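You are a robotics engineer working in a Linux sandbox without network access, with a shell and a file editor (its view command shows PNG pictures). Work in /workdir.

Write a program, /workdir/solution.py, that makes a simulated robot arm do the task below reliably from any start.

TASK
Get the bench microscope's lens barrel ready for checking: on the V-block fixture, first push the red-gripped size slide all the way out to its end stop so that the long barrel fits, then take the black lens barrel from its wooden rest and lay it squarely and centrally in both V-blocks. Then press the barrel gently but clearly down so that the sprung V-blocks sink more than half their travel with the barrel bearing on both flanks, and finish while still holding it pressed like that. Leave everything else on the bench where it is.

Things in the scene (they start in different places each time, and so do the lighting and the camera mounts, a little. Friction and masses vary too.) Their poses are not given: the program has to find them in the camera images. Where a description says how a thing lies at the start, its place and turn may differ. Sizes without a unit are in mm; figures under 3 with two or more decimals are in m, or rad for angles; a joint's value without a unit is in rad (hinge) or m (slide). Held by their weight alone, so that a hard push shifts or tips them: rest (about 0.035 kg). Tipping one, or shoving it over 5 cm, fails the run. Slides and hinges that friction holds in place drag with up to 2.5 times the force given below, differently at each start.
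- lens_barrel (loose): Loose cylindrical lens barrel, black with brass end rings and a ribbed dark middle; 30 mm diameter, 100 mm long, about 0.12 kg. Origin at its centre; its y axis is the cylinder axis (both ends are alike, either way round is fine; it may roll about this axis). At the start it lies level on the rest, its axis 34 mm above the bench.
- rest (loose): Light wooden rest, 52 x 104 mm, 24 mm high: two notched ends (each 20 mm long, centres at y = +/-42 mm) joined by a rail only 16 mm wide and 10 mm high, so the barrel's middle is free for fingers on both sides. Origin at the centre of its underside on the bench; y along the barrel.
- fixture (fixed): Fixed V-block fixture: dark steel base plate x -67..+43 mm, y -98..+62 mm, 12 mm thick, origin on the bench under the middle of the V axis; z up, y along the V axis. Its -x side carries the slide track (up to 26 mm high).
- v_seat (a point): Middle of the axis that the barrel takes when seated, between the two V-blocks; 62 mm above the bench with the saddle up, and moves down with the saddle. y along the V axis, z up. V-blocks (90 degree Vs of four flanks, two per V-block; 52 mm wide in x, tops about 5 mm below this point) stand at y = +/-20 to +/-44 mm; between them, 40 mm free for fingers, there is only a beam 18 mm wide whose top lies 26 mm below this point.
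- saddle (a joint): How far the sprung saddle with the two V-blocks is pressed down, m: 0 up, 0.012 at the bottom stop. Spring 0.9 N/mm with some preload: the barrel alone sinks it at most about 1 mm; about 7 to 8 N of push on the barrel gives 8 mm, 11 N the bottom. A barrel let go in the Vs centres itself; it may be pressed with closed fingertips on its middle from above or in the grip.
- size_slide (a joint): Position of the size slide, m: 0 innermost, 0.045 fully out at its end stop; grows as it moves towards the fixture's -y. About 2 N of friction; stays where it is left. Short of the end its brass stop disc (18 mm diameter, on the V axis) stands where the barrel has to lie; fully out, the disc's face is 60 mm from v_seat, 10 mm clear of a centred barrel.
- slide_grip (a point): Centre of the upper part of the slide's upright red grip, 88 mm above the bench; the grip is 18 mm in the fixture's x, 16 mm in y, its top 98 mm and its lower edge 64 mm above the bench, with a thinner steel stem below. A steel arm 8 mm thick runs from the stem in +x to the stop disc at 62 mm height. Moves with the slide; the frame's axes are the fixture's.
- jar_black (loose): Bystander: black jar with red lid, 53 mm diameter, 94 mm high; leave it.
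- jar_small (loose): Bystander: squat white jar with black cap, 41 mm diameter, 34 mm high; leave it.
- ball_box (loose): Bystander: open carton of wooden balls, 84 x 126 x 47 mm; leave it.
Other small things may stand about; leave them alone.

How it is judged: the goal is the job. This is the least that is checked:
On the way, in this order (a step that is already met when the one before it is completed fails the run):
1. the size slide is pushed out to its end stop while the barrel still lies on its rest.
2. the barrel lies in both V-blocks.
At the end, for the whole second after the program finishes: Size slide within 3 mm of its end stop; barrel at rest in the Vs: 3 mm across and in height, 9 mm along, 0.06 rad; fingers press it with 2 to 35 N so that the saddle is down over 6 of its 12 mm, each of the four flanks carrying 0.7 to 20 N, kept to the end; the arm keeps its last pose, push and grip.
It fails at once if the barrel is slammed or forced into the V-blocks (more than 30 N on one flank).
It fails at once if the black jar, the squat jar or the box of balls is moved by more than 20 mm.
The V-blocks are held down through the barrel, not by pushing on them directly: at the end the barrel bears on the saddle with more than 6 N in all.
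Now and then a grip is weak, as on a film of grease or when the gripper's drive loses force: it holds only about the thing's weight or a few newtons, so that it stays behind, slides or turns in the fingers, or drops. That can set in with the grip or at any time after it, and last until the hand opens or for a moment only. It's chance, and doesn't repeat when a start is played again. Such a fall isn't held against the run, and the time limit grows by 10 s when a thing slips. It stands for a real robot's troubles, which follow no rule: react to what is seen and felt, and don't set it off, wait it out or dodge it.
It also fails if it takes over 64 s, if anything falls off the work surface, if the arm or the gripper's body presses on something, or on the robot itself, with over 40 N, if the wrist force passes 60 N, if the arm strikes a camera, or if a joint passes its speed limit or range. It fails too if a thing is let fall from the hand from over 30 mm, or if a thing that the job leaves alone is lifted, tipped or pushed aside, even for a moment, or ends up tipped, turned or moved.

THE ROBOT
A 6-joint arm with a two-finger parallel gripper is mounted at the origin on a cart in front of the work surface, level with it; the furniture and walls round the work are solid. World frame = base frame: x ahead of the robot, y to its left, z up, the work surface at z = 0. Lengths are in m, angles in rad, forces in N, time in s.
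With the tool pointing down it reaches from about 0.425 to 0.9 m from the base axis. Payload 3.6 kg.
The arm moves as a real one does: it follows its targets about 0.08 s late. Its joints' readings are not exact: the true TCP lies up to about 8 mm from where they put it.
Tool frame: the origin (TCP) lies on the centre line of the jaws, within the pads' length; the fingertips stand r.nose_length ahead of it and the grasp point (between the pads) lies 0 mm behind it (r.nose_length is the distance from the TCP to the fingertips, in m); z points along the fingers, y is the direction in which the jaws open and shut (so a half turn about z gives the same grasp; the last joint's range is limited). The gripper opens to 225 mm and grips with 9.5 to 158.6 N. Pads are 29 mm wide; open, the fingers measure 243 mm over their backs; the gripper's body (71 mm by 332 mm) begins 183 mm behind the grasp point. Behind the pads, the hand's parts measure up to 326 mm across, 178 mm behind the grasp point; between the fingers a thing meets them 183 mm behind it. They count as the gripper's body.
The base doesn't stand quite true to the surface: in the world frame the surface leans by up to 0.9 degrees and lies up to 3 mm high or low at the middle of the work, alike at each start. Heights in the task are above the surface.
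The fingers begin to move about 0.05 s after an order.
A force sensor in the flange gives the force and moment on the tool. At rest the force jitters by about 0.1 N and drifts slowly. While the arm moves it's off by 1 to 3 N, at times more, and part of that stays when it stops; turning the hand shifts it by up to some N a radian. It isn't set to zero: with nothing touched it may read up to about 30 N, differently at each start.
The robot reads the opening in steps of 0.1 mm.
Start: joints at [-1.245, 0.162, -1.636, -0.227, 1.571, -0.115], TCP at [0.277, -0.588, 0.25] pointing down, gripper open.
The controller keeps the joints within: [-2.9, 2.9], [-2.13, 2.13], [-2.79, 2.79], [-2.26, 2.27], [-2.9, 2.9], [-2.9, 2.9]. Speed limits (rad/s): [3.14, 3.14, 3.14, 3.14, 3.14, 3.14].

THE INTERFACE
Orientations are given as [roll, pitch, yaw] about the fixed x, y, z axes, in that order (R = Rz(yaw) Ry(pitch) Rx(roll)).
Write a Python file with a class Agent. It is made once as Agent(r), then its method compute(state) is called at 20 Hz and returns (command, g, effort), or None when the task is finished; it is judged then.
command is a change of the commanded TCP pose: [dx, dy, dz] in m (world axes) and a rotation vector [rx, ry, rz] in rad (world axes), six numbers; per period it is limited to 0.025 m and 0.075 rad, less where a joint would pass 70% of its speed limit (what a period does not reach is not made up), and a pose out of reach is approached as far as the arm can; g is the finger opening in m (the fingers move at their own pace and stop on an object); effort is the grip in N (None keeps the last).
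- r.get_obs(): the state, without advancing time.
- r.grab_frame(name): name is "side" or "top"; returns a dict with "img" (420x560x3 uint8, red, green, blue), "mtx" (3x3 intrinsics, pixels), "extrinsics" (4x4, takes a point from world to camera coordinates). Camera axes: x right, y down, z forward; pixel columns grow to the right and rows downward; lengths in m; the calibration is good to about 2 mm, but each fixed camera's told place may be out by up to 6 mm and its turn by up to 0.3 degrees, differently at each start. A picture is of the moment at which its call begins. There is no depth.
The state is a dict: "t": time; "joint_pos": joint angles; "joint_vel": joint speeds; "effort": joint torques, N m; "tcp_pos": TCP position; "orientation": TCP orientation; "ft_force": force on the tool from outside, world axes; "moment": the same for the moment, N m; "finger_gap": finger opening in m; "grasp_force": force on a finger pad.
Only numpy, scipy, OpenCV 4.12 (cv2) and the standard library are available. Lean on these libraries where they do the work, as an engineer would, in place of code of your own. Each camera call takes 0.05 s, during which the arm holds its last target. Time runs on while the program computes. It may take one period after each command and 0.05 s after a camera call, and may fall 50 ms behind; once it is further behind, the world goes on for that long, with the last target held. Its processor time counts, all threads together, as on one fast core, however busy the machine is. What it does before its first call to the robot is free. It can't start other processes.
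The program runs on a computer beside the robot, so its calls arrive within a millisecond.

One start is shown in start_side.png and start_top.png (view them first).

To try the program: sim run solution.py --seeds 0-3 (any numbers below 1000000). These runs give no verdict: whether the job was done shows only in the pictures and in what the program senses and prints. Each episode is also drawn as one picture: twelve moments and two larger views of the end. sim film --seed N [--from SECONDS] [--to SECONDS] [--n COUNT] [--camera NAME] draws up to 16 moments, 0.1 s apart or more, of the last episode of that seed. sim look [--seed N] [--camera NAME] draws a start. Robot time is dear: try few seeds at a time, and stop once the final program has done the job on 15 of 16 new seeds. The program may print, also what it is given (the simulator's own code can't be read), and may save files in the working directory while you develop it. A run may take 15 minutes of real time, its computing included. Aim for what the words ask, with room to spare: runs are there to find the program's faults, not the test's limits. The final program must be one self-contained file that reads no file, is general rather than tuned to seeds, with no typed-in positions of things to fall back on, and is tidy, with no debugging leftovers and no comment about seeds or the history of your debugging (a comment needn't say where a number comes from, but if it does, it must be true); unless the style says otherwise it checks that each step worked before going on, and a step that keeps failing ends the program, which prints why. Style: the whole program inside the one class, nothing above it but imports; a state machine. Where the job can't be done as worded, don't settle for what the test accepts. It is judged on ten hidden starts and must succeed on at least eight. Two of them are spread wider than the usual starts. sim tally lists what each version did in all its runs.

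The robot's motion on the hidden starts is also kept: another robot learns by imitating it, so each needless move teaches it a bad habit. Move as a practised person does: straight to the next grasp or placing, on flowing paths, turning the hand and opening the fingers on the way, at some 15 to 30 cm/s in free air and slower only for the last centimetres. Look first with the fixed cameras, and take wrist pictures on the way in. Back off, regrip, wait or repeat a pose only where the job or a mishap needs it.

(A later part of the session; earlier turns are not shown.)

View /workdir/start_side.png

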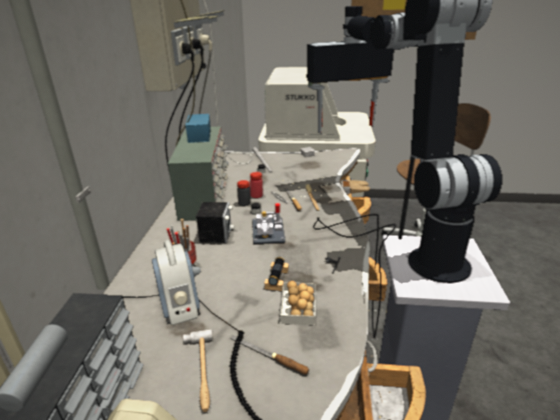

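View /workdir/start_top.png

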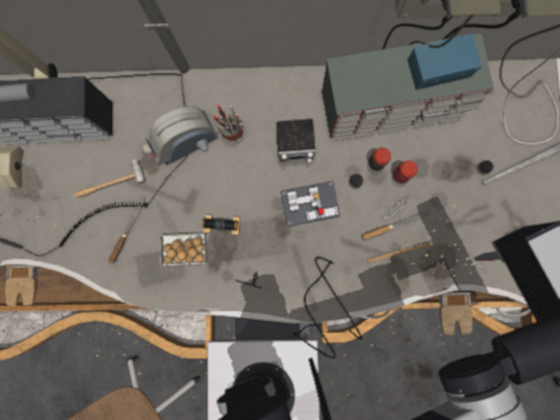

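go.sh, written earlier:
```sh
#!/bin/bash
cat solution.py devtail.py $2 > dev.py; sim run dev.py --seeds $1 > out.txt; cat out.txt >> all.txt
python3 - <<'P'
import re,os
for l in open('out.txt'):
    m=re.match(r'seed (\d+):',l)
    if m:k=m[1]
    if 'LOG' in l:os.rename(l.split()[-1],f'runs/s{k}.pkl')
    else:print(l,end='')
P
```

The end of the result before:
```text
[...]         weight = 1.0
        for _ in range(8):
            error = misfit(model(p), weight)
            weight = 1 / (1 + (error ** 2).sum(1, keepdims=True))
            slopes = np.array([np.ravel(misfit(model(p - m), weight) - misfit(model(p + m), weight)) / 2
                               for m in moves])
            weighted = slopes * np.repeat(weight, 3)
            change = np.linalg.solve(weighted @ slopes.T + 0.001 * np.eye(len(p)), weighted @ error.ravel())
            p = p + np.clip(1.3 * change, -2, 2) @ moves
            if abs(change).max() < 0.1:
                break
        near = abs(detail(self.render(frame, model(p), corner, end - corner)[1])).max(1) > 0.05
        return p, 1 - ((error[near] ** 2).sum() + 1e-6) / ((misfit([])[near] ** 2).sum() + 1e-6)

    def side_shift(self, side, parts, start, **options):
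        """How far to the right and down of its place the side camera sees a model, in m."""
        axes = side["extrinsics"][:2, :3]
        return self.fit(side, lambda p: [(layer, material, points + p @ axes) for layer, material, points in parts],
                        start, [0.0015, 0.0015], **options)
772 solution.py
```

```bash
cd /workdir && cat solution.py
```

```bash
cd /workdir && cat go.sh devtail.py peaks.py; sim tally | tail -30
```

```text
import itertools
from collections import deque

import cv2
import numpy as np
from scipy.interpolate import BSpline
from scipy.spatial.transform import Rotation


class Agent:
    """Pushes the size slide out, lays the barrel in the V-blocks and presses it down.

    A state machine: each state is a generator that yields one command per period
    and returns the name of the next state.

    Motions are planned in the scene frame: x and y as the top camera sees them, z
    above the bench. The arm's readings differ from that frame by `offset`, which is
    estimated from side pictures of the fingers and from touching the slide's end stop.
    Solid models are in mm, everything else is in m, rad, N and s.
    """

    PERIOD = 0.05
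    UP = np.array([0.0, 0.0, 1.0])

    # Sizes of the things and of the arm.
    BARREL_RADIUS = 0.015
    REST_HEIGHT = 0.034
    SEAT_HEIGHT = 0.062
    SADDLE_SAG = 0.001                  # under the barrel's own weight
    SPRING = 900.0
    SLIDE_TRAVEL = 0.045
    GRIP_X, GRIP_Y = -0.049, -0.024     # red grip in the fixture's frame, slide innermost
    GRIP_REACH = 0.008 + 0.0145         # half the grip plus half a finger
    SENSOR_LEVER = 0.33                 # from the force sensor to the fingertips
    WRIST_RANGE = 2.78
    SWAY = 0.004                        # radial stray of the hand when rising and sinking alternate

    # Motion.
    FAST, CAREFUL, CREEP = 0.28, 0.06, 0.014
    ACCELERATION = 0.6
    MAX_STEP = 0.02
    TURN_RADIUS = 0.22                  # a radian of turn is paced like this much travel
    PUSH_HEIGHT = 0.079                 # of the fingertips
    CARRY_HEIGHT = 0.12
    OPENING, NARROW_OPENING = 0.054, 0.045
    GRIP_FORCE, LIGHT_GRIP = 35.0, 10.0
    STOP_FORCE = 8.0
    MAX_TRIES = 5

    # The press. The hand is tilted a little and set off so that the edge of one fingertip
    # bears on the barrel's very middle; small changes of the gap then cancel any side force.
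    PRESS_FORCE = 9.0
    PRESS_TILT = -0.05
    PRESS_X, PRESS_Y = 0.006, -0.014
    PRESS_GAP = 0.004
    TRIM_GAIN = 6e-5

    # Vision.
    CELL = 0.003
    CHANNELS = np.float32([[0.2, 0.8, 0.7], [0.2, 0.0, -0.7], [0.2, -0.8, 0.0]])
    BENCH_COLOUR = (150, 143, 133)
    COLOURS = dict(edge=(70, 70, 75), plate=(92, 94, 98), wall=(150, 150, 150),
                   flank=(185, 185, 185), steel=(228, 228, 228), brass=(190, 145, 60),
                   red=(150, 25, 25), red_top=(220, 40, 40), black=(36, 36, 38),
                   ribs=(60, 62, 66), lens=(70, 85, 90), wood=(225, 175, 115),
                   wood_side=(160, 120, 75))

    def __init__(self, r):
        cv2.setNumThreads(1)
        self.fixture_views = self.templates(self.fixture_model(0.01), 2 * np.pi, 40)
        self.rest_views = self.templates(self.barrel_model(rest_shift=0.0), np.pi, 26)
        self.barrel_views = self.templates(self.barrel_model(), np.pi, 24)
        self.robot = r
        self.nose = r.nose_length
        self.states = {state.__name__: state for state in (
            self.look, self.reach_slide, self.push_slide, self.reach_barrel, self.grasp, self.carry,
            self.seat, self.let_go, self.hover, self.press, self.regrip, self.slipped, self.look_again)}
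        self.tries = dict.fromkeys(self.states, 0)
        self.state, self.running = "look", self.look()
        self.history = deque(maxlen=8)
        self.offset, self.applied_offset = np.zeros(3), np.zeros(3)
        self.offset_cov = np.diag([0.008, 0.007, 0.004]) ** 2
        self.speed, self.climbing, self.sway = 0.0, 0.0, 0.0
        self.tilt, self.applied_tilt = 0.0, 0.0
        self.gap, self.effort = 0.0, self.LIGHT_GRIP
        self.departure = []
        self.on_rest, self.seen_seated = True, False
        self.hold_along, self.blocked_holds = 0.0, []

    def compute(self, state):
        self.obs = state
        self.history.append(np.r_[state["ft_force"], state["moment"]])
        while self.state in self.states:
            try:
                return next(self.running)
            except StopIteration as finished:
                self.enter(finished.value)
        return None

    def enter(self, name):
        if name in self.states:
            self.tries[name] += 1
            if self.tries[name] > self.MAX_TRIES:
                name = self.give_up(f"step '{name}' keeps failing")
            else:
                self.running = self.states[name]()
        self.state = name

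    def give_up(self, reason):
        print(f"{self.obs['t']:.1f} s: giving up: {reason}")
        return "failed"

    def retry(self, name, reason):
        print(f"{self.obs['t']:.1f} s: {reason}")
        return name

    # ------------------------------------------------------------------ states

    def look(self):
        """Find the fixture, its slide and the barrel with the fixed cameras."""
        self.goal = np.r_[self.obs["tcp_pos"], self.obs["orientation"][2] + np.pi / 2]
        self.sent_position, self.sent_attitude = self.goal[:3].copy(), Rotation.from_euler("z", self.goal[3])
        self.last_height = self.goal[2]
        top, side = self.robot.grab_frame("top"), self.robot.grab_frame("side")
        self.backdrop = side["img"]
        if not self.find_fixture(top):
            return self.give_up("the fixture is not to be seen")
        if not self.find_barrel_on_rest(top):
            return self.give_up("the barrel is not to be seen on its rest")
        if not self.match_side_view(side):
            return self.give_up("the side camera shows neither the fixture nor the barrel")
        yield self.command()
        return "reach_slide"

    def reach_slide(self):
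        """Swing over the red grip and come down behind it with the fingers shut."""
        behind = self.GRIP_Y - self.slide + self.GRIP_REACH + 0.02
        low = self.PUSH_HEIGHT + self.nose
        path = [self.at_fixture(self.GRIP_X, behind + 0.012, low + 0.085),
                self.at_fixture(self.GRIP_X, behind + 0.012, low),
                self.at_fixture(self.GRIP_X, behind - 0.004, low)]
        self.gap = 0.0
        seen = False
        for left in self.follow(path, self.fixture[3], end_speed=0.04):
            if left < 0.10 and not seen:
                seen = self.sight_hand(self.robot.grab_frame("side"), self.fixture_shift)
            yield self.command()
        return "push_slide" if seen else self.retry("reach_slide", "the side camera does not show the fingers")

    def push_slide(self):
        """Push the grip with the edges of the fingers until the end stop is felt."""
        outward = -self.fixture_axes[:, 1]
        stop = self.at_fixture(self.GRIP_X, self.GRIP_Y - self.SLIDE_TRAVEL + self.GRIP_REACH, 0)
        zero = self.wrench(6)
        touched = None
        while True:
            beyond = (self.hand() - stop) @ outward
            resistance = -self.tip_force(self.wrench() - zero) @ outward
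            if touched is None and resistance > 1.2:
                touched = beyond
            moved = 0.0 if touched is None else beyond - touched
            left = -beyond if touched is None else self.SLIDE_TRAVEL - self.slide - moved
            blocked = resistance > (self.STOP_FORCE if left < 0.008 else 2 * self.STOP_FORCE)
            if blocked or beyond > 0.025:
                break
            self.advance(outward, np.clip(4 * (left - 0.006), self.CREEP, self.CAREFUL))
            yield self.command()
        at_end = blocked and left < 0.008
        if at_end:
            self.update_offset(outward[None], [outward @ self.offset + beyond], [0.0007])
            self.fixture_offset = self.offset, self.offset_cov
        elif blocked:
            self.slide += moved
        self.halt()
        self.goal[:3] -= 0.004 * outward        # takes the load off the stop at once
        self.departure = [self.goal[:3] - 0.04 * outward + 0.02 * self.UP]
        return "reach_barrel" if at_end else self.retry("reach_slide", "the slide's end stop was not felt")

    def reach_barrel(self):
        """Bring the open fingers down on both sides of the barrel."""
        self.use_fixture_offset([0.003, 0.001, 0.003])
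        self.hold_rise = 0.0 if self.on_rest else 0.003
        target = self.hold_point(self.barrel, self.hold_along) + self.hold_rise * self.UP
        if self.on_rest:
            opening, straight, slow = self.OPENING, 0.02, self.CAREFUL
        else:
            opening, straight, slow = self.NARROW_OPENING, 0.045, self.CAREFUL / 2
        nearby = np.linalg.norm((target - self.goal[:3])[:2]) < 0.08
        height = max(self.goal[2], target[2] + 0.05) if nearby else max(target[2] + 0.1, 0.14)
        path = [np.r_[target[:2], height], target + straight * self.UP, target]
        seen, zero = False, None
        for left in self.follow(path, self.barrel[3], slow_end=straight, slow=slow):
            if self.goal[2] > 0.115 or left < 0.16:
                self.gap = opening
            if 0.03 < left < 0.09 and not seen:
                seen = self.sight_hand(self.robot.grab_frame("side"), self.barrel_shift)
            if left < 0.07:
                zero = self.wrench(8) if zero is None else zero
                felt = self.wrench() - zero
                if felt[2] > 8.0 or np.linalg.norm(self.tip_force(felt)) > 5.0:
                    self.halt()
                    self.hold_rise = self.goal[2] - self.barrel[2]
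                    if self.hold_rise < self.nose - 0.002:
                        return "grasp"
                    self.blocked_holds.append(target[:2])
                    return self.retry("look_again", "the fingers met something on the way down")
            yield self.command()
        return "grasp"

    def grasp(self):
        """Close on the barrel until the grip is firm."""
        self.gap, self.effort = 0.0, self.GRIP_FORCE
        pinched = 0
        for _ in range(12):
            yield self.command()
            pinched += self.holding()
            if self.holding() and self.obs["grasp_force"] > 0.6 * self.GRIP_FORCE:
                return "carry"
            if pinched > 4:
                return self.retry("regrip", "the grip is weak")
        return self.retry("look_again", "the grasp missed")

    def carry(self):
        """Lift the barrel and take it to just above the V-blocks."""
        yaw = self.goal[3] + self.turn_towards(self.fixture[3], self.fixture)
        along = self.hold_along * np.sign(np.cos(self.goal[3] - self.barrel[3]))
        seat = self.hold_point(np.r_[self.fixture[:2], self.SEAT_HEIGHT + self.hold_rise, yaw], along)
        height = self.CARRY_HEIGHT + self.hold_rise
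        path = [np.r_[self.goal[:2], height], np.r_[seat[:2], height], seat + 0.008 * self.UP]
        zero = None
        for left in self.follow(path, self.fixture[3], end_speed=0.025, slow_start=0.012, slow_end=0.01):
            if not self.holding():
                return self.retry("slipped", "the barrel slipped from the fingers")
            if left < 0.12 and self.goal[2] > self.barrel[2] + 0.025:
                self.use_fixture_offset([0.002, 0.0, 0.001])
            if left < 0.05:
                zero = self.wrench(8) if zero is None else zero
                if (self.wrench(2) - zero)[2] > 5.0:
                    self.halt()
                    break
            yield self.command()
        self.free_wrench = zero
        return "seat"

    def seat(self):
        """Lower the barrel until the V-blocks carry it."""
        while self.holding():
            load = (self.wrench(3) - self.free_wrench)[2]
            above = self.hand()[2] - self.SEAT_HEIGHT - self.hold_rise
            if load > (2.0 if above < 0.005 else 6.0) or above < -0.003:
                self.speed = 0.0
                if above < 0.015:
                    return "let_go"
                return self.retry("look_again", "the barrel does not go into the Vs")
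            if load > 2.0:
                self.effort = self.LIGHT_GRIP       # lets a barrel that has turned in the fingers level itself
            self.advance(-self.UP, 0.02)
            yield self.command()
        return self.retry("slipped", "the barrel slipped from the fingers")

    def let_go(self):
        """Open a little, so that the barrel centres itself in the Vs."""
        if not (yield from self.open_fingers()):
            return self.give_up("the fingers do not open")
        self.departure = [np.r_[self.goal[:2], self.touch_height() + 0.007]]
        return "hover"

    def hover(self):
        """Bring the fingertips together just above the barrel, and check how it lies."""
        self.use_fixture_offset([0.003, 0.0, 0.001])
        yaw = self.goal[3] + self.turn_towards(self.fixture[3], self.fixture)
        self.tilt = self.PRESS_TILT * np.sign(np.cos(yaw - self.fixture[3]))
        target = self.at_fixture(self.PRESS_X, self.PRESS_Y, self.touch_height() + 0.009)
        for _ in self.follow([target], self.fixture[3], slow_start=0.008):
            yield self.command()
        self.gap = self.PRESS_GAP
        yield self.command()
        if not (self.barrel_seated(self.robot.grab_frame("side")) or self.seen_seated):
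            return self.retry("look_again", "the barrel does not seem to lie centrally in the V-blocks")
        for _ in range(20):
            yield self.command()
            if self.obs["finger_gap"] < self.PRESS_GAP + 0.005:
                return "press"
        return self.retry("look_again", "the fingers did not shut above the barrel")

    def press(self):
        """Press straight down on the barrel's middle until the push is right and steady."""
        across = self.fixture_axes[:, 0]
        zero = self.wrench(4)
        contact, steady = None, 0
        for _ in range(80):
            at_wrist, height = (self.wrench(3) - zero)[2], self.hand()[2]
            at_pads = 2 * self.obs["grasp_force"]       # the pad reading is half of the load on the tips
            push = (at_wrist + at_pads) / 2
            side_force = self.tip_force(self.wrench() - zero) @ across
            if contact is None and push > 3.0:
                contact = height + push / self.SPRING
            if height < self.touch_height() - 0.018 or at_wrist > 2 * self.PRESS_FORCE:
                break
            if contact is not None:
                self.gap = np.clip(self.gap - self.TRIM_GAIN * side_force, 0.001, 0.01)
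            missing = self.PRESS_FORCE - push
            if missing > 0.8:
                self.advance(-self.UP, min(3.0 * missing / self.SPRING, 0.025))
            steady = steady + 1 if missing < 1.2 and abs(side_force) < 0.5 else 0
            if steady >= 8:
                if contact - height > 0.0065 and abs(contact - self.touch_height()) < 0.008:
                    return "done"
                break
            yield self.command()
        self.halt()
        return self.retry("look_again", "the saddle did not sink evenly under the press")

    def regrip(self):
        """Let go of a weak grip where the barrel lies, to take it afresh."""
< truncated lines 316-513 >
...:3, 3]
        seen_off = np.r_[self.fixture_shift @ side["extrinsics"][:2, :3], 0.0]
        parts, fixture, level = self.barrel_model(), self.fixture_model(self.SLIDE_TRAVEL), 0.04
        best, found = 0.9, False
        for guess in self.search(top, self.barrel_views, level, 5):
            around = fixture if np.linalg.norm(guess[:2] - self.fixture[:2]) < 0.15 else []
            p, from_above = self.fit(top, lambda p: self.place(parts, [p[0], p[1], level, p[2]]), guess,
                                     [0.0015, 0.0015, 0.03], around=self.place(around, self.fixture))
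            if from_above < 0.4:
                continue

            def pose(height):
                seen = np.array([p[0], p[1], level])
                return np.r_[seen + (eye - seen) * (height - level) / (eye[2] - level), p[2]]

            def model(q):
                return self.place(parts, pose(q[0]) + seen_off + [q[2], 0, 0, 0], pitch=q[1])

            (height, pitch, mismatch), from_side = self.fit(
                side, model, [level, 0.0, 0.0], [0.0015, 0.04, 0.0015],
                sweep=[np.outer(np.arange(-0.028, 0.037, 0.004), [1, 0, 0])],
                around=self.place(around, self.fixture + seen_off), region=model([0.02, 0, 0]) + model([0.07, 0, 0]))
            score = from_above + from_side
            if score > best and 0.005 < height < 0.09 and abs(mismatch) < 0.01:
                best, found = score, True
                self.barrel = pose(self.BARREL_RADIUS if height < 0.02 else height)
                self.barrel_parts = self.place(parts, self.barrel, pitch)
                self.barrel_shift = self.side_shift(side, self.barrel_parts, self.fixture_shift,
                                                    around=self.place(around, self.fixture + seen_off))[0]
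                if score > 1.2:
                    break
        return found

    def freest_hold(self, top):
        """The place along the barrel beside which the picture is most like bare bench."""
        features = np.log(np.float32(top["img"]) + 10) @ self.CHANNELS * np.float32([0.5, 1, 1])
        across, along = np.meshgrid(np.r_[-37:-19, 20:38] / 1000, np.arange(-18, 19) / 1000)
        turn = Rotation.from_euler("z", self.barrel[3]).as_matrix()

        def beside(hold):
            points = np.dstack([across, along + hold, 0 * along]) @ turn.T + self.barrel[:3]
            return cv2.remap(features, np.float32(self.project(top, points)), None, cv2.INTER_LINEAR).reshape(-1, 3)

        bench = np.median(np.vstack([beside(hold) for hold in np.arange(-0.1, 0.11, 0.02)]), axis=0)

        def cost(hold):
            clutter = np.maximum(np.linalg.norm(beside(hold) - bench, axis=1) - 0.08, 0).mean()
            point = self.hold_point(self.barrel, hold)[:2]
            tried = sum(np.linalg.norm(point - blocked) < 0.012 for blocked in self.blocked_holds)
            return clutter + 0.1 * abs(hold) + tried

        return min(np.arange(-0.03, 0.031, 0.003), key=cost)

    def sight_hand(self, side, shift_of_target):
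        """Compare the fingers with their target in a side picture, and correct the offset."""
        axes = side["extrinsics"][:2, :3]
        hand = self.hand_parts(side, self.obs["tcp_pos"])
        lines = [np.outer(np.arange(-0.021, 0.022, 0.003), axis) for axis in np.eye(2)]
        shift, quality = self.side_shift(
            side, hand, shift_of_target - axes @ self.offset, sweep=lines, backdrop=self.backdrop,
            region=[part for part in hand if part[1] == "pad"])
        if quality < 0.35:
            return False
        self.update_offset(axes, shift_of_target - shift, [0.0008, 0.0015])
        return True

    def barrel_unmoved(self, side):
        hand = self.hand_parts(side, self.hand() + self.barrel_shift @ side["extrinsics"][:2, :3])
        shift, quality = self.side_shift(side, self.barrel_parts, self.barrel_shift, around=hand)
        return quality > 0.4 and np.linalg.norm(shift - self.barrel_shift) < 0.003

    def barrel_seated(self, side):
        """Whether the barrel lies centrally in the Vs; also lines the hand up with it."""
        self.sight_hand(side, self.fixture_shift)
        seen_off = self.fixture_shift @ side["extrinsics"][:2, :3]
        around = (self.place(self.fixture_model(self.SLIDE_TRAVEL), self.fixture + np.r_[seen_off, 0])
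                  + self.hand_parts(side, self.hand() + seen_off))
        parts = self.barrel_model()

        def model(p):
            centre = self.at_fixture(*p, self.SEAT_HEIGHT - self.SADDLE_SAG)
            return self.place(parts, np.r_[centre + seen_off, self.fixture[3]])

        (across, along), quality = self.fit(side, model, [0, 0], [0.0015, 0.003], around=around,
                                            sweep=[np.outer(np.arange(-0.018, 0.019, 0.006), [0, 1])])
        seated = quality > 0.15 and abs(across) < 0.004 and abs(along) < 0.006
        if seated:
            self.offset = self.offset + across * self.fixture_axes[:, 0]
        return seated

    # ------------------------------------------------------------------ solid models
    # A model is a list of convex parts (layer, material, vertices); higher layers hide lower ones.

    @staticmethod
    def box(x0, x1, y0, y1, z0, z1):
        return np.array(list(itertools.product((x0, x1), (y0, y1), (z0, z1)))) / 1000

    @staticmethod
    def prism(outline, y0, y1):
        return np.array([(x, y, z) for x, z in outline for y in (y0, y1)]) / 1000

    def rod(self, radius, y0, y1, z=0):
        angles = np.linspace(0, 2 * np.pi, 16, endpoint=False)
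        return self.prism(zip(radius * np.cos(angles), z + radius * np.sin(angles)), y0, y1)

    @staticmethod
    def place(parts, pose, pitch=0.0):
        turn = Rotation.from_euler("xz", [pitch, pose[3]]).as_matrix()
        return [(layer, material, points @ turn.T + pose[:3]) for layer, material, points in parts]

    def fixture_model(self, slide):
        x, y, disc = 1000 * self.GRIP_X, 1000 * (self.GRIP_Y - slide), -15 - 1000 * slide
        parts = [(0, "edge", self.box(-67, 43, -98, 62, 0, 12)),
                 (1, "plate", self.box(-67, 43, -98, 62, 12, 12)),
                 (2, "wall", self.box(-60, -37, -92, -1, 12, 20)),
                 (3, "steel", self.box(-60, -37, -92, -1, 20, 20)),
                 (3, "steel", self.box(-9, 9, -20, 20, 36, 36)),
                 (7, "steel", self.box(x, 0, y - 4, y + 4, 62, 66)),
                 (8, "brass", self.rod(9, disc - 8, disc, 62)),
                 (8, "red", self.box(x - 9, x + 9, y - 8, y + 8, 64, 98)),
                 (9, "red_top", self.box(x - 9, x + 9, y - 8, y + 8, 98, 98))]
        for ends in ((-44, -20), (20, 44)):
            parts.append((4, "wall", self.box(-26, 26, *ends, 28, 45)))
            for s in (-1, 1):
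                parts += [(4, "wall", self.prism([(4 * s, 45), (26 * s, 45), (26 * s, 57), (16 * s, 57)], *ends)),
                          (5, "flank", self.prism([(0, 41), (16 * s, 57)], *ends)),
                          (6, "steel", self.box(16 * s, 26 * s, *ends, 57, 57))]
        return parts

    def barrel_model(self, rest_shift=None):
        """The barrel about its centre; with `rest_shift`, on a rest that far along its axis."""
        cuts = (-50, -43, -15, 15, 43, 50)
        bands = zip(("brass", "black", "ribs", "black", "brass"), cuts, cuts[1:])
        parts = [(12, material, self.rod(15, y0, y1)) for material, y0, y1 in bands]
        parts += [(12, "lens", self.rod(13, y, y)) for y in (-50, 50)]
        if rest_shift is not None:
            for y in 1000 * rest_shift + np.array([-42, 42]):
                parts += [(0, "wood_side", self.box(-26, 26, y - 10, y + 10, -34, -10)),
                          (1, "wood", self.box(-26, 26, y - 10, y + 10, -10, -10))]
        return parts

    def hand_parts(self, frame, position):
        """The hand as it is now, put at `position`; the edges that face the camera are lit on their own."""
        _, pitch, yaw = self.obs["orientation"]
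        eye = np.linalg.inv(frame["extrinsics"])[:3, 3]
        near = -14.5 * np.sign((eye - position)[:2] @ [np.cos(yaw), np.sin(yaw)])
        parts = [(23, "body", self.box(-166, 166, -35.5, 35.5, 183, 310))]
        for s in (-1, 1):
            face, inner, tip, middle, root = s * (500 * self.obs["finger_gap"] + np.array([0, 2.2, 9, 11.5, 14]))
            lower = [(inner, -11), (tip, -11), (inner, 88), (middle, 88)]
            upper = [(inner, 88), (middle, 88), (inner, 183), (root, 183)]
            parts += [(20, "pad", self.box(face, inner, -14.5, 14.5, -11, 88)),
                      (20, "finger", self.prism(lower, -14.5, 14.5)),
                      (21, "finger", self.prism(upper, -14.5, 14.5)),
                      (22, "finger_edge", self.prism(lower + upper, near, near))]
        return self.place(parts, np.r_[position, yaw + np.pi / 2], pitch)

    # ------------------------------------------------------------------ matching models to pictures

    @staticmethod
    def project(frame, points):
        pixels = (points @ frame["extrinsics"][:3, :3].T + frame["extrinsics"][:3, 3]) @ frame["mtx"].T
        return pixels[..., :2] / pixels[..., 2:]

    def render(self, frame, parts, corner, size):
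        """The model's materials, and the share of each pixel of a window that each one covers."""
        fine = 4
        materials = sorted({material for _, material, _ in parts})
        eye = np.linalg.inv(frame["extrinsics"])[:3, 3]
        labels = np.zeros((size[1] * fine, size[0] * fine), np.uint8)
        for _, material, points in sorted(parts, key=lambda p: (p[0], -np.linalg.norm(p[2].mean(0) - eye))):
            outline = np.rint(((self.project(frame, points) - corner + 0.5) * fine - 0.5) * 16)
            cv2.fillConvexPoly(labels, cv2.convexHull(outline.astype(np.int32)),
                               materials.index(material) + 1, cv2.LINE_8, 4)
        cover = np.dstack([cv2.resize(cv2.compare(labels, i + 1, cv2.CMP_EQ), tuple(size), interpolation=cv2.INTER_AREA)
                           for i in range(len(materials))])
        return materials, cv2.GaussianBlur(np.float32(cover) / 255, (0, 0), 0.8)

    def contrast(self, image):
        """Local contrast of brightness and hue, which shadows change little."""
        features = np.log(np.float32(image) + 10) @ self.CHANNELS
        return features - cv2.GaussianBlur(features, (0, 0), 5)

    def templates(self, parts, span, half):
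        """Plan views of a model at turns of 10 degrees."""
        far = 10.0
        plan = dict(mtx=np.diag([far / self.CELL, far / self.CELL, 1]),
                    extrinsics=np.array([[0, 1, 0, 0], [1, 0, 0, 0], [0, 0, -1, far], [0, 0, 0, 1]]))
        views = []
        for yaw in np.arange(-span / 2, span / 2 - 0.01, np.radians(10)):
            materials, cover = self.render(plan, self.place(parts, [0, 0, 0, yaw]), -half, [2 * half + 1] * 2)
            colours = np.array([self.COLOURS[m] for m in materials]) - self.BENCH_COLOUR
            views.append((yaw, self.contrast(self.BENCH_COLOUR + cover @ colours)))
        return views

    def search(self, top, views, height, count):
        """The likeliest (x, y, yaw) of a thing within the arm's reach, best first."""
        x, y = np.meshgrid(np.arange(0.2, 0.95, self.CELL), np.arange(-0.55, 0.6, self.CELL), indexing="ij")
        pixels = np.float32(self.project(top, np.dstack([x, y, np.full_like(x, height)])))
        plan = self.contrast(cv2.remap(top["img"], pixels, None, cv2.INTER_LINEAR, borderMode=cv2.BORDER_REPLICATE))
        scores = np.array([cv2.matchTemplate(plan, view, cv2.TM_CCOEFF_NORMED) for _, view in views])
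        best, half = scores.max(0), len(views[0][1]) // 2
        for _ in range(count):
            column, row = cv2.minMaxLoc(best)[3]
            yield x[row + half, 0], y[0, column + half], views[scores[:, row, column].argmax()][0]
            cv2.circle(best, (column, row), 15, -1.0, cv2.FILLED)

    def fit(self, frame, model, start, steps, sweep=(), around=(), backdrop=None, region=None):
        """Adjust the parameters of `model` until its drawing matches the picture.

        The materials' colours are solved for and only fine detail is compared, so the
        lighting matters little. `sweep` holds sets of moves to try first, `around` the
        known parts nearby, `backdrop` a picture without the thing. Returns the parameters
        and the share of otherwise unexplained detail that the model explains.
        """
        p, moves = np.array(start, float), np.diag(steps)
        pixels = self.project(frame, np.vstack([points for *_, points in region or model(p)])).astype(int)
        corner = np.maximum(pixels.min(0) - 9, 0)
        end = np.minimum(pixels.max(0) + 10, frame["img"].shape[1::-1])
        if min(end - corner) < 10:
            return p, 0.0

        def window(image):
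            return np.float32(image[corner[1]:end[1], corner[0]:end[0]]) ** 0.75 / 3 @ self.CHANNELS

        def detail(layers):
            return (layers - cv2.GaussianBlur(layers, (0, 0), 2.5)).reshape(-1, layers.shape[2])

        picture = window(frame["img"])
        behind = 0.0 if backdrop is None else window(backdrop)

        def misfit(parts, weight=1.0):
            if not parts and not around:
                return detail(picture - behind)
            cover = self.render(frame, [*parts, *around], corner, end - corner)[1]
            drawn, seen = detail(cover), detail(picture - behind * (1 - cover.sum(2, keepdims=True)))
            weighted = (drawn * weight).T
            return seen - drawn @ np.linalg.solve(weighted @ drawn + 0.01 * np.eye(len(weighted)), weighted @ seen)

        for trials in sweep:
            p = min(p + trials, key=lambda q: np.log1p((misfit(model(q)) ** 2).sum(1)).sum())
        weight = 1.0
        for _ in range(8):
            error = misfit(model(p), weight)
            weight = 1 / (1 + (error ** 2).sum(1, keepdims=True))
            slopes = np.array([np.ravel(misfit(model(p - m), weight) - misfit(model(p + m), weight)) / 2
                               for m in moves])
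            weighted = slopes * np.repeat(weight, 3)
            change = np.linalg.solve(weighted @ slopes.T + 0.001 * np.eye(len(p)), weighted @ error.ravel())
            p = p + np.clip(1.3 * change, -2, 2) @ moves
            if abs(change).max() < 0.1:
                break
        near = abs(detail(self.render(frame, model(p), corner, end - corner)[1])).max(1) > 0.05
        return p, 1 - ((error[near] ** 2).sum() + 1e-6) / ((misfit([])[near] ** 2).sum() + 1e-6)

    def side_shift(self, side, parts, start, **options):
        """How far to the right and down of its place the side camera sees a model, in m."""
        axes = side["extrinsics"][:2, :3]
        return self.fit(side, lambda p: [(layer, material, points + p @ axes) for layer, material, points in parts],
                        start, [0.0015, 0.0015], **options)
```

```text
#!/bin/bash
cat solution.py devtail.py $2 > dev.py; sim run dev.py --seeds $1 > out.txt; cat out.txt >> all.txt
python3 - <<'P'
import re,os
for l in open('out.txt'):
    m=re.match(r'seed (\d+):',l)
    if m:k=m[1]
    if 'LOG' in l:os.rename(l.split()[-1],f'runs/s{k}.pkl')
    else:print(l,end='')
P

import pickle, time
np.set_printoptions(suppress=True)
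Base = Agent
class Spy:
    def __init__(s, r, a): s.r, s.a, s.nose_length = r, a, r.nose_length
    def get_obs(s): return s.r.get_obs()
    def grab_frame(s, n):
        o = s.r.get_obs(); f = s.r.grab_frame(n); s.a.pics.append((s.a.state, n, o, f)); return f
class Agent(Base):
    AFTER = True
    zero = np.zeros(6)
    def __init__(s, r):
        s.pics, s.log, s.marks, s.extra = [], [], {}, None
        super().__init__(Spy(r, s))
    def enter(s, name):
        print('  %.2f %s -> %s hand %s off %s' % (s.obs['t'], s.state, name, (s.hand()*1000).round(1), (s.offset*1000).round(1)))
        if name!='failed' and s.state=='look_again': print('  FOUND',(s.barrel*1000).round(1),s.hold_along)
        if name=='press': s.zero=s.wrench(4)
        super().enter(name)
    def fit(s, *a, **k):
        t = time.process_time(); p, q = super().fit(*a, **k)
        s.state in ('look','look_again') or print('     fit', s.state, (p*1000).round(1), '%.2f' % q, '%.3fs' % (time.process_time()-t)); return p, q
    def after(s):
        H=[]
        for k in range(24):
            yield s.command()
            w=s.wrench()-s.zero; H.append([s.tip_force(w)@s.fixture_axes[:,0], s.tip_force(w)@s.fixture_axes[:,1], w[2], 2*s.obs['grasp_force']])
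        H=np.array(H); print('  HOLD side %.2f..%.2f axial %.2f..%.2f push %.1f pad %.1f..%.1f gap %.1f' % (H[:,0].min(),H[:,0].max(),H[:,1].min(),H[:,1].max(),H[:,2].mean(),H[:,3].min(),H[:,3].max(),s.gap*1000))
        if s.AFTER and s.state=='done':
            for _ in s.follow([s.goal[:3]+[0,0,.04],s.goal[:3]+[0,0,.09], s.goal[:3]+[-.03,.25,.1]], s.goal[3],slow_start=.012): yield s.command()
            top = s.robot.grab_frame('top'); s.robot.grab_frame('side')
            p, q = Base.fit(s, top, lambda p: s.place(s.fixture_model(p[3]), s.fixture)+s.place(s.barrel_model(), np.r_[s.at_fixture(p[0], p[1], .0615), s.fixture[3]+p[2]]), [0,0,0,.045], [.0015,.0015,.03,.0015], sweep=[np.outer(np.arange(-.015,.016,.003),[0,1,0,0])])
            print('  TRUTH across, along, yaw, slide', (p*1000).round(1), '%.2f' % q)
    def compute(s, st):
        if s.extra is None:
            c = super().compute(st)
            if c is None: s.extra = s.after()
        if s.extra is not None:
            s.obs = st; c = next(s.extra, None)
        s.log.append(dict(st, state=s.state, goal=s.goal.copy(), sent=s.sent_position.copy(), offset=s.offset.copy(), gap=s.gap))
        if c is None:
            keep = {k: v for k, v in vars(s).items() if k in ('pics','log','fixture','barrel','fixture_shift','barrel_shift','fixture_offset')}
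            n='runs/r%d.pkl' % time.time_ns(); pickle.dump(keep, open(n, 'wb')); print('LOG', n)
        return c
import pickle,numpy as np,sys
for k in sys.argv[1:]:
  L=pickle.load(open(f'runs/s{k}.pkl','rb'))['log'];F0=L[0]['ft_force'];d={}
  for l in L:d[l['state']]=max(d.get(l['state'],0),np.linalg.norm(l['ft_force']-F0))
  print(k,{a:round(float(b)) for a,b in d.items()})
version 1, probe.py: 2 runs, on seeds 0-1; peak wrist force 0 N, highest fall 0 mm, largest shift of a thing to be left alone 0 mm
version 2, probe.py: 24 runs, on seeds 0-23; peak wrist force 0 N, highest fall 0 mm, largest shift of a thing to be left alone 0 mm
version 3, probe2.py: 6 runs, on seeds 0-5; peak wrist force 4 N, highest fall 0 mm, largest shift of a thing to be left alone 0 mm
version 4, dev.py: 2 runs, on seeds 0-1; peak wrist force 22 N, highest fall 0 mm, largest shift of a thing to be left alone 2 mm
version 5, dev.py: 4 runs, on seeds 2-5; peak wrist force 16 N, highest fall 0 mm, largest shift of a thing to be left alone 5 mm
version 6, dev.py: 2 runs, on seeds 3-4; peak wrist force 16 N, highest fall 0 mm, largest shift of a thing to be left alone 4 mm
version 7, dev.py: 4 runs, on seeds 2,5-7; peak wrist force 20 N, highest fall 0 mm, largest shift of a thing to be left alone 3 mm
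version 8, dev.py: 6 runs, on seeds 8-13; peak wrist force 47 N, highest fall 78 mm, largest shift of a thing to be left alone 76 mm
version 9, dev.py: 6 runs, on seeds 8-13; peak wrist force 21 N, highest fall 51 mm, largest shift of a thing to be left alone 70 mm
version 10, dev.py: 5 runs, on seeds 9,13-15,20; peak wrist force 19 N, highest fall 33 mm, largest shift of a thing to be left alone 3 mm
version 11, dev.py: 2 runs, on seeds 3,16; peak wrist force 27 N, highest fall 0 mm, largest shift of a thing to be left alone 2 mm
version 12, dev.py: 10 runs, on seeds 100-109; peak wrist force 20 N, highest fall 0 mm, largest shift of a thing to be left alone 3 mm
The program as it stands hasn't run.
```

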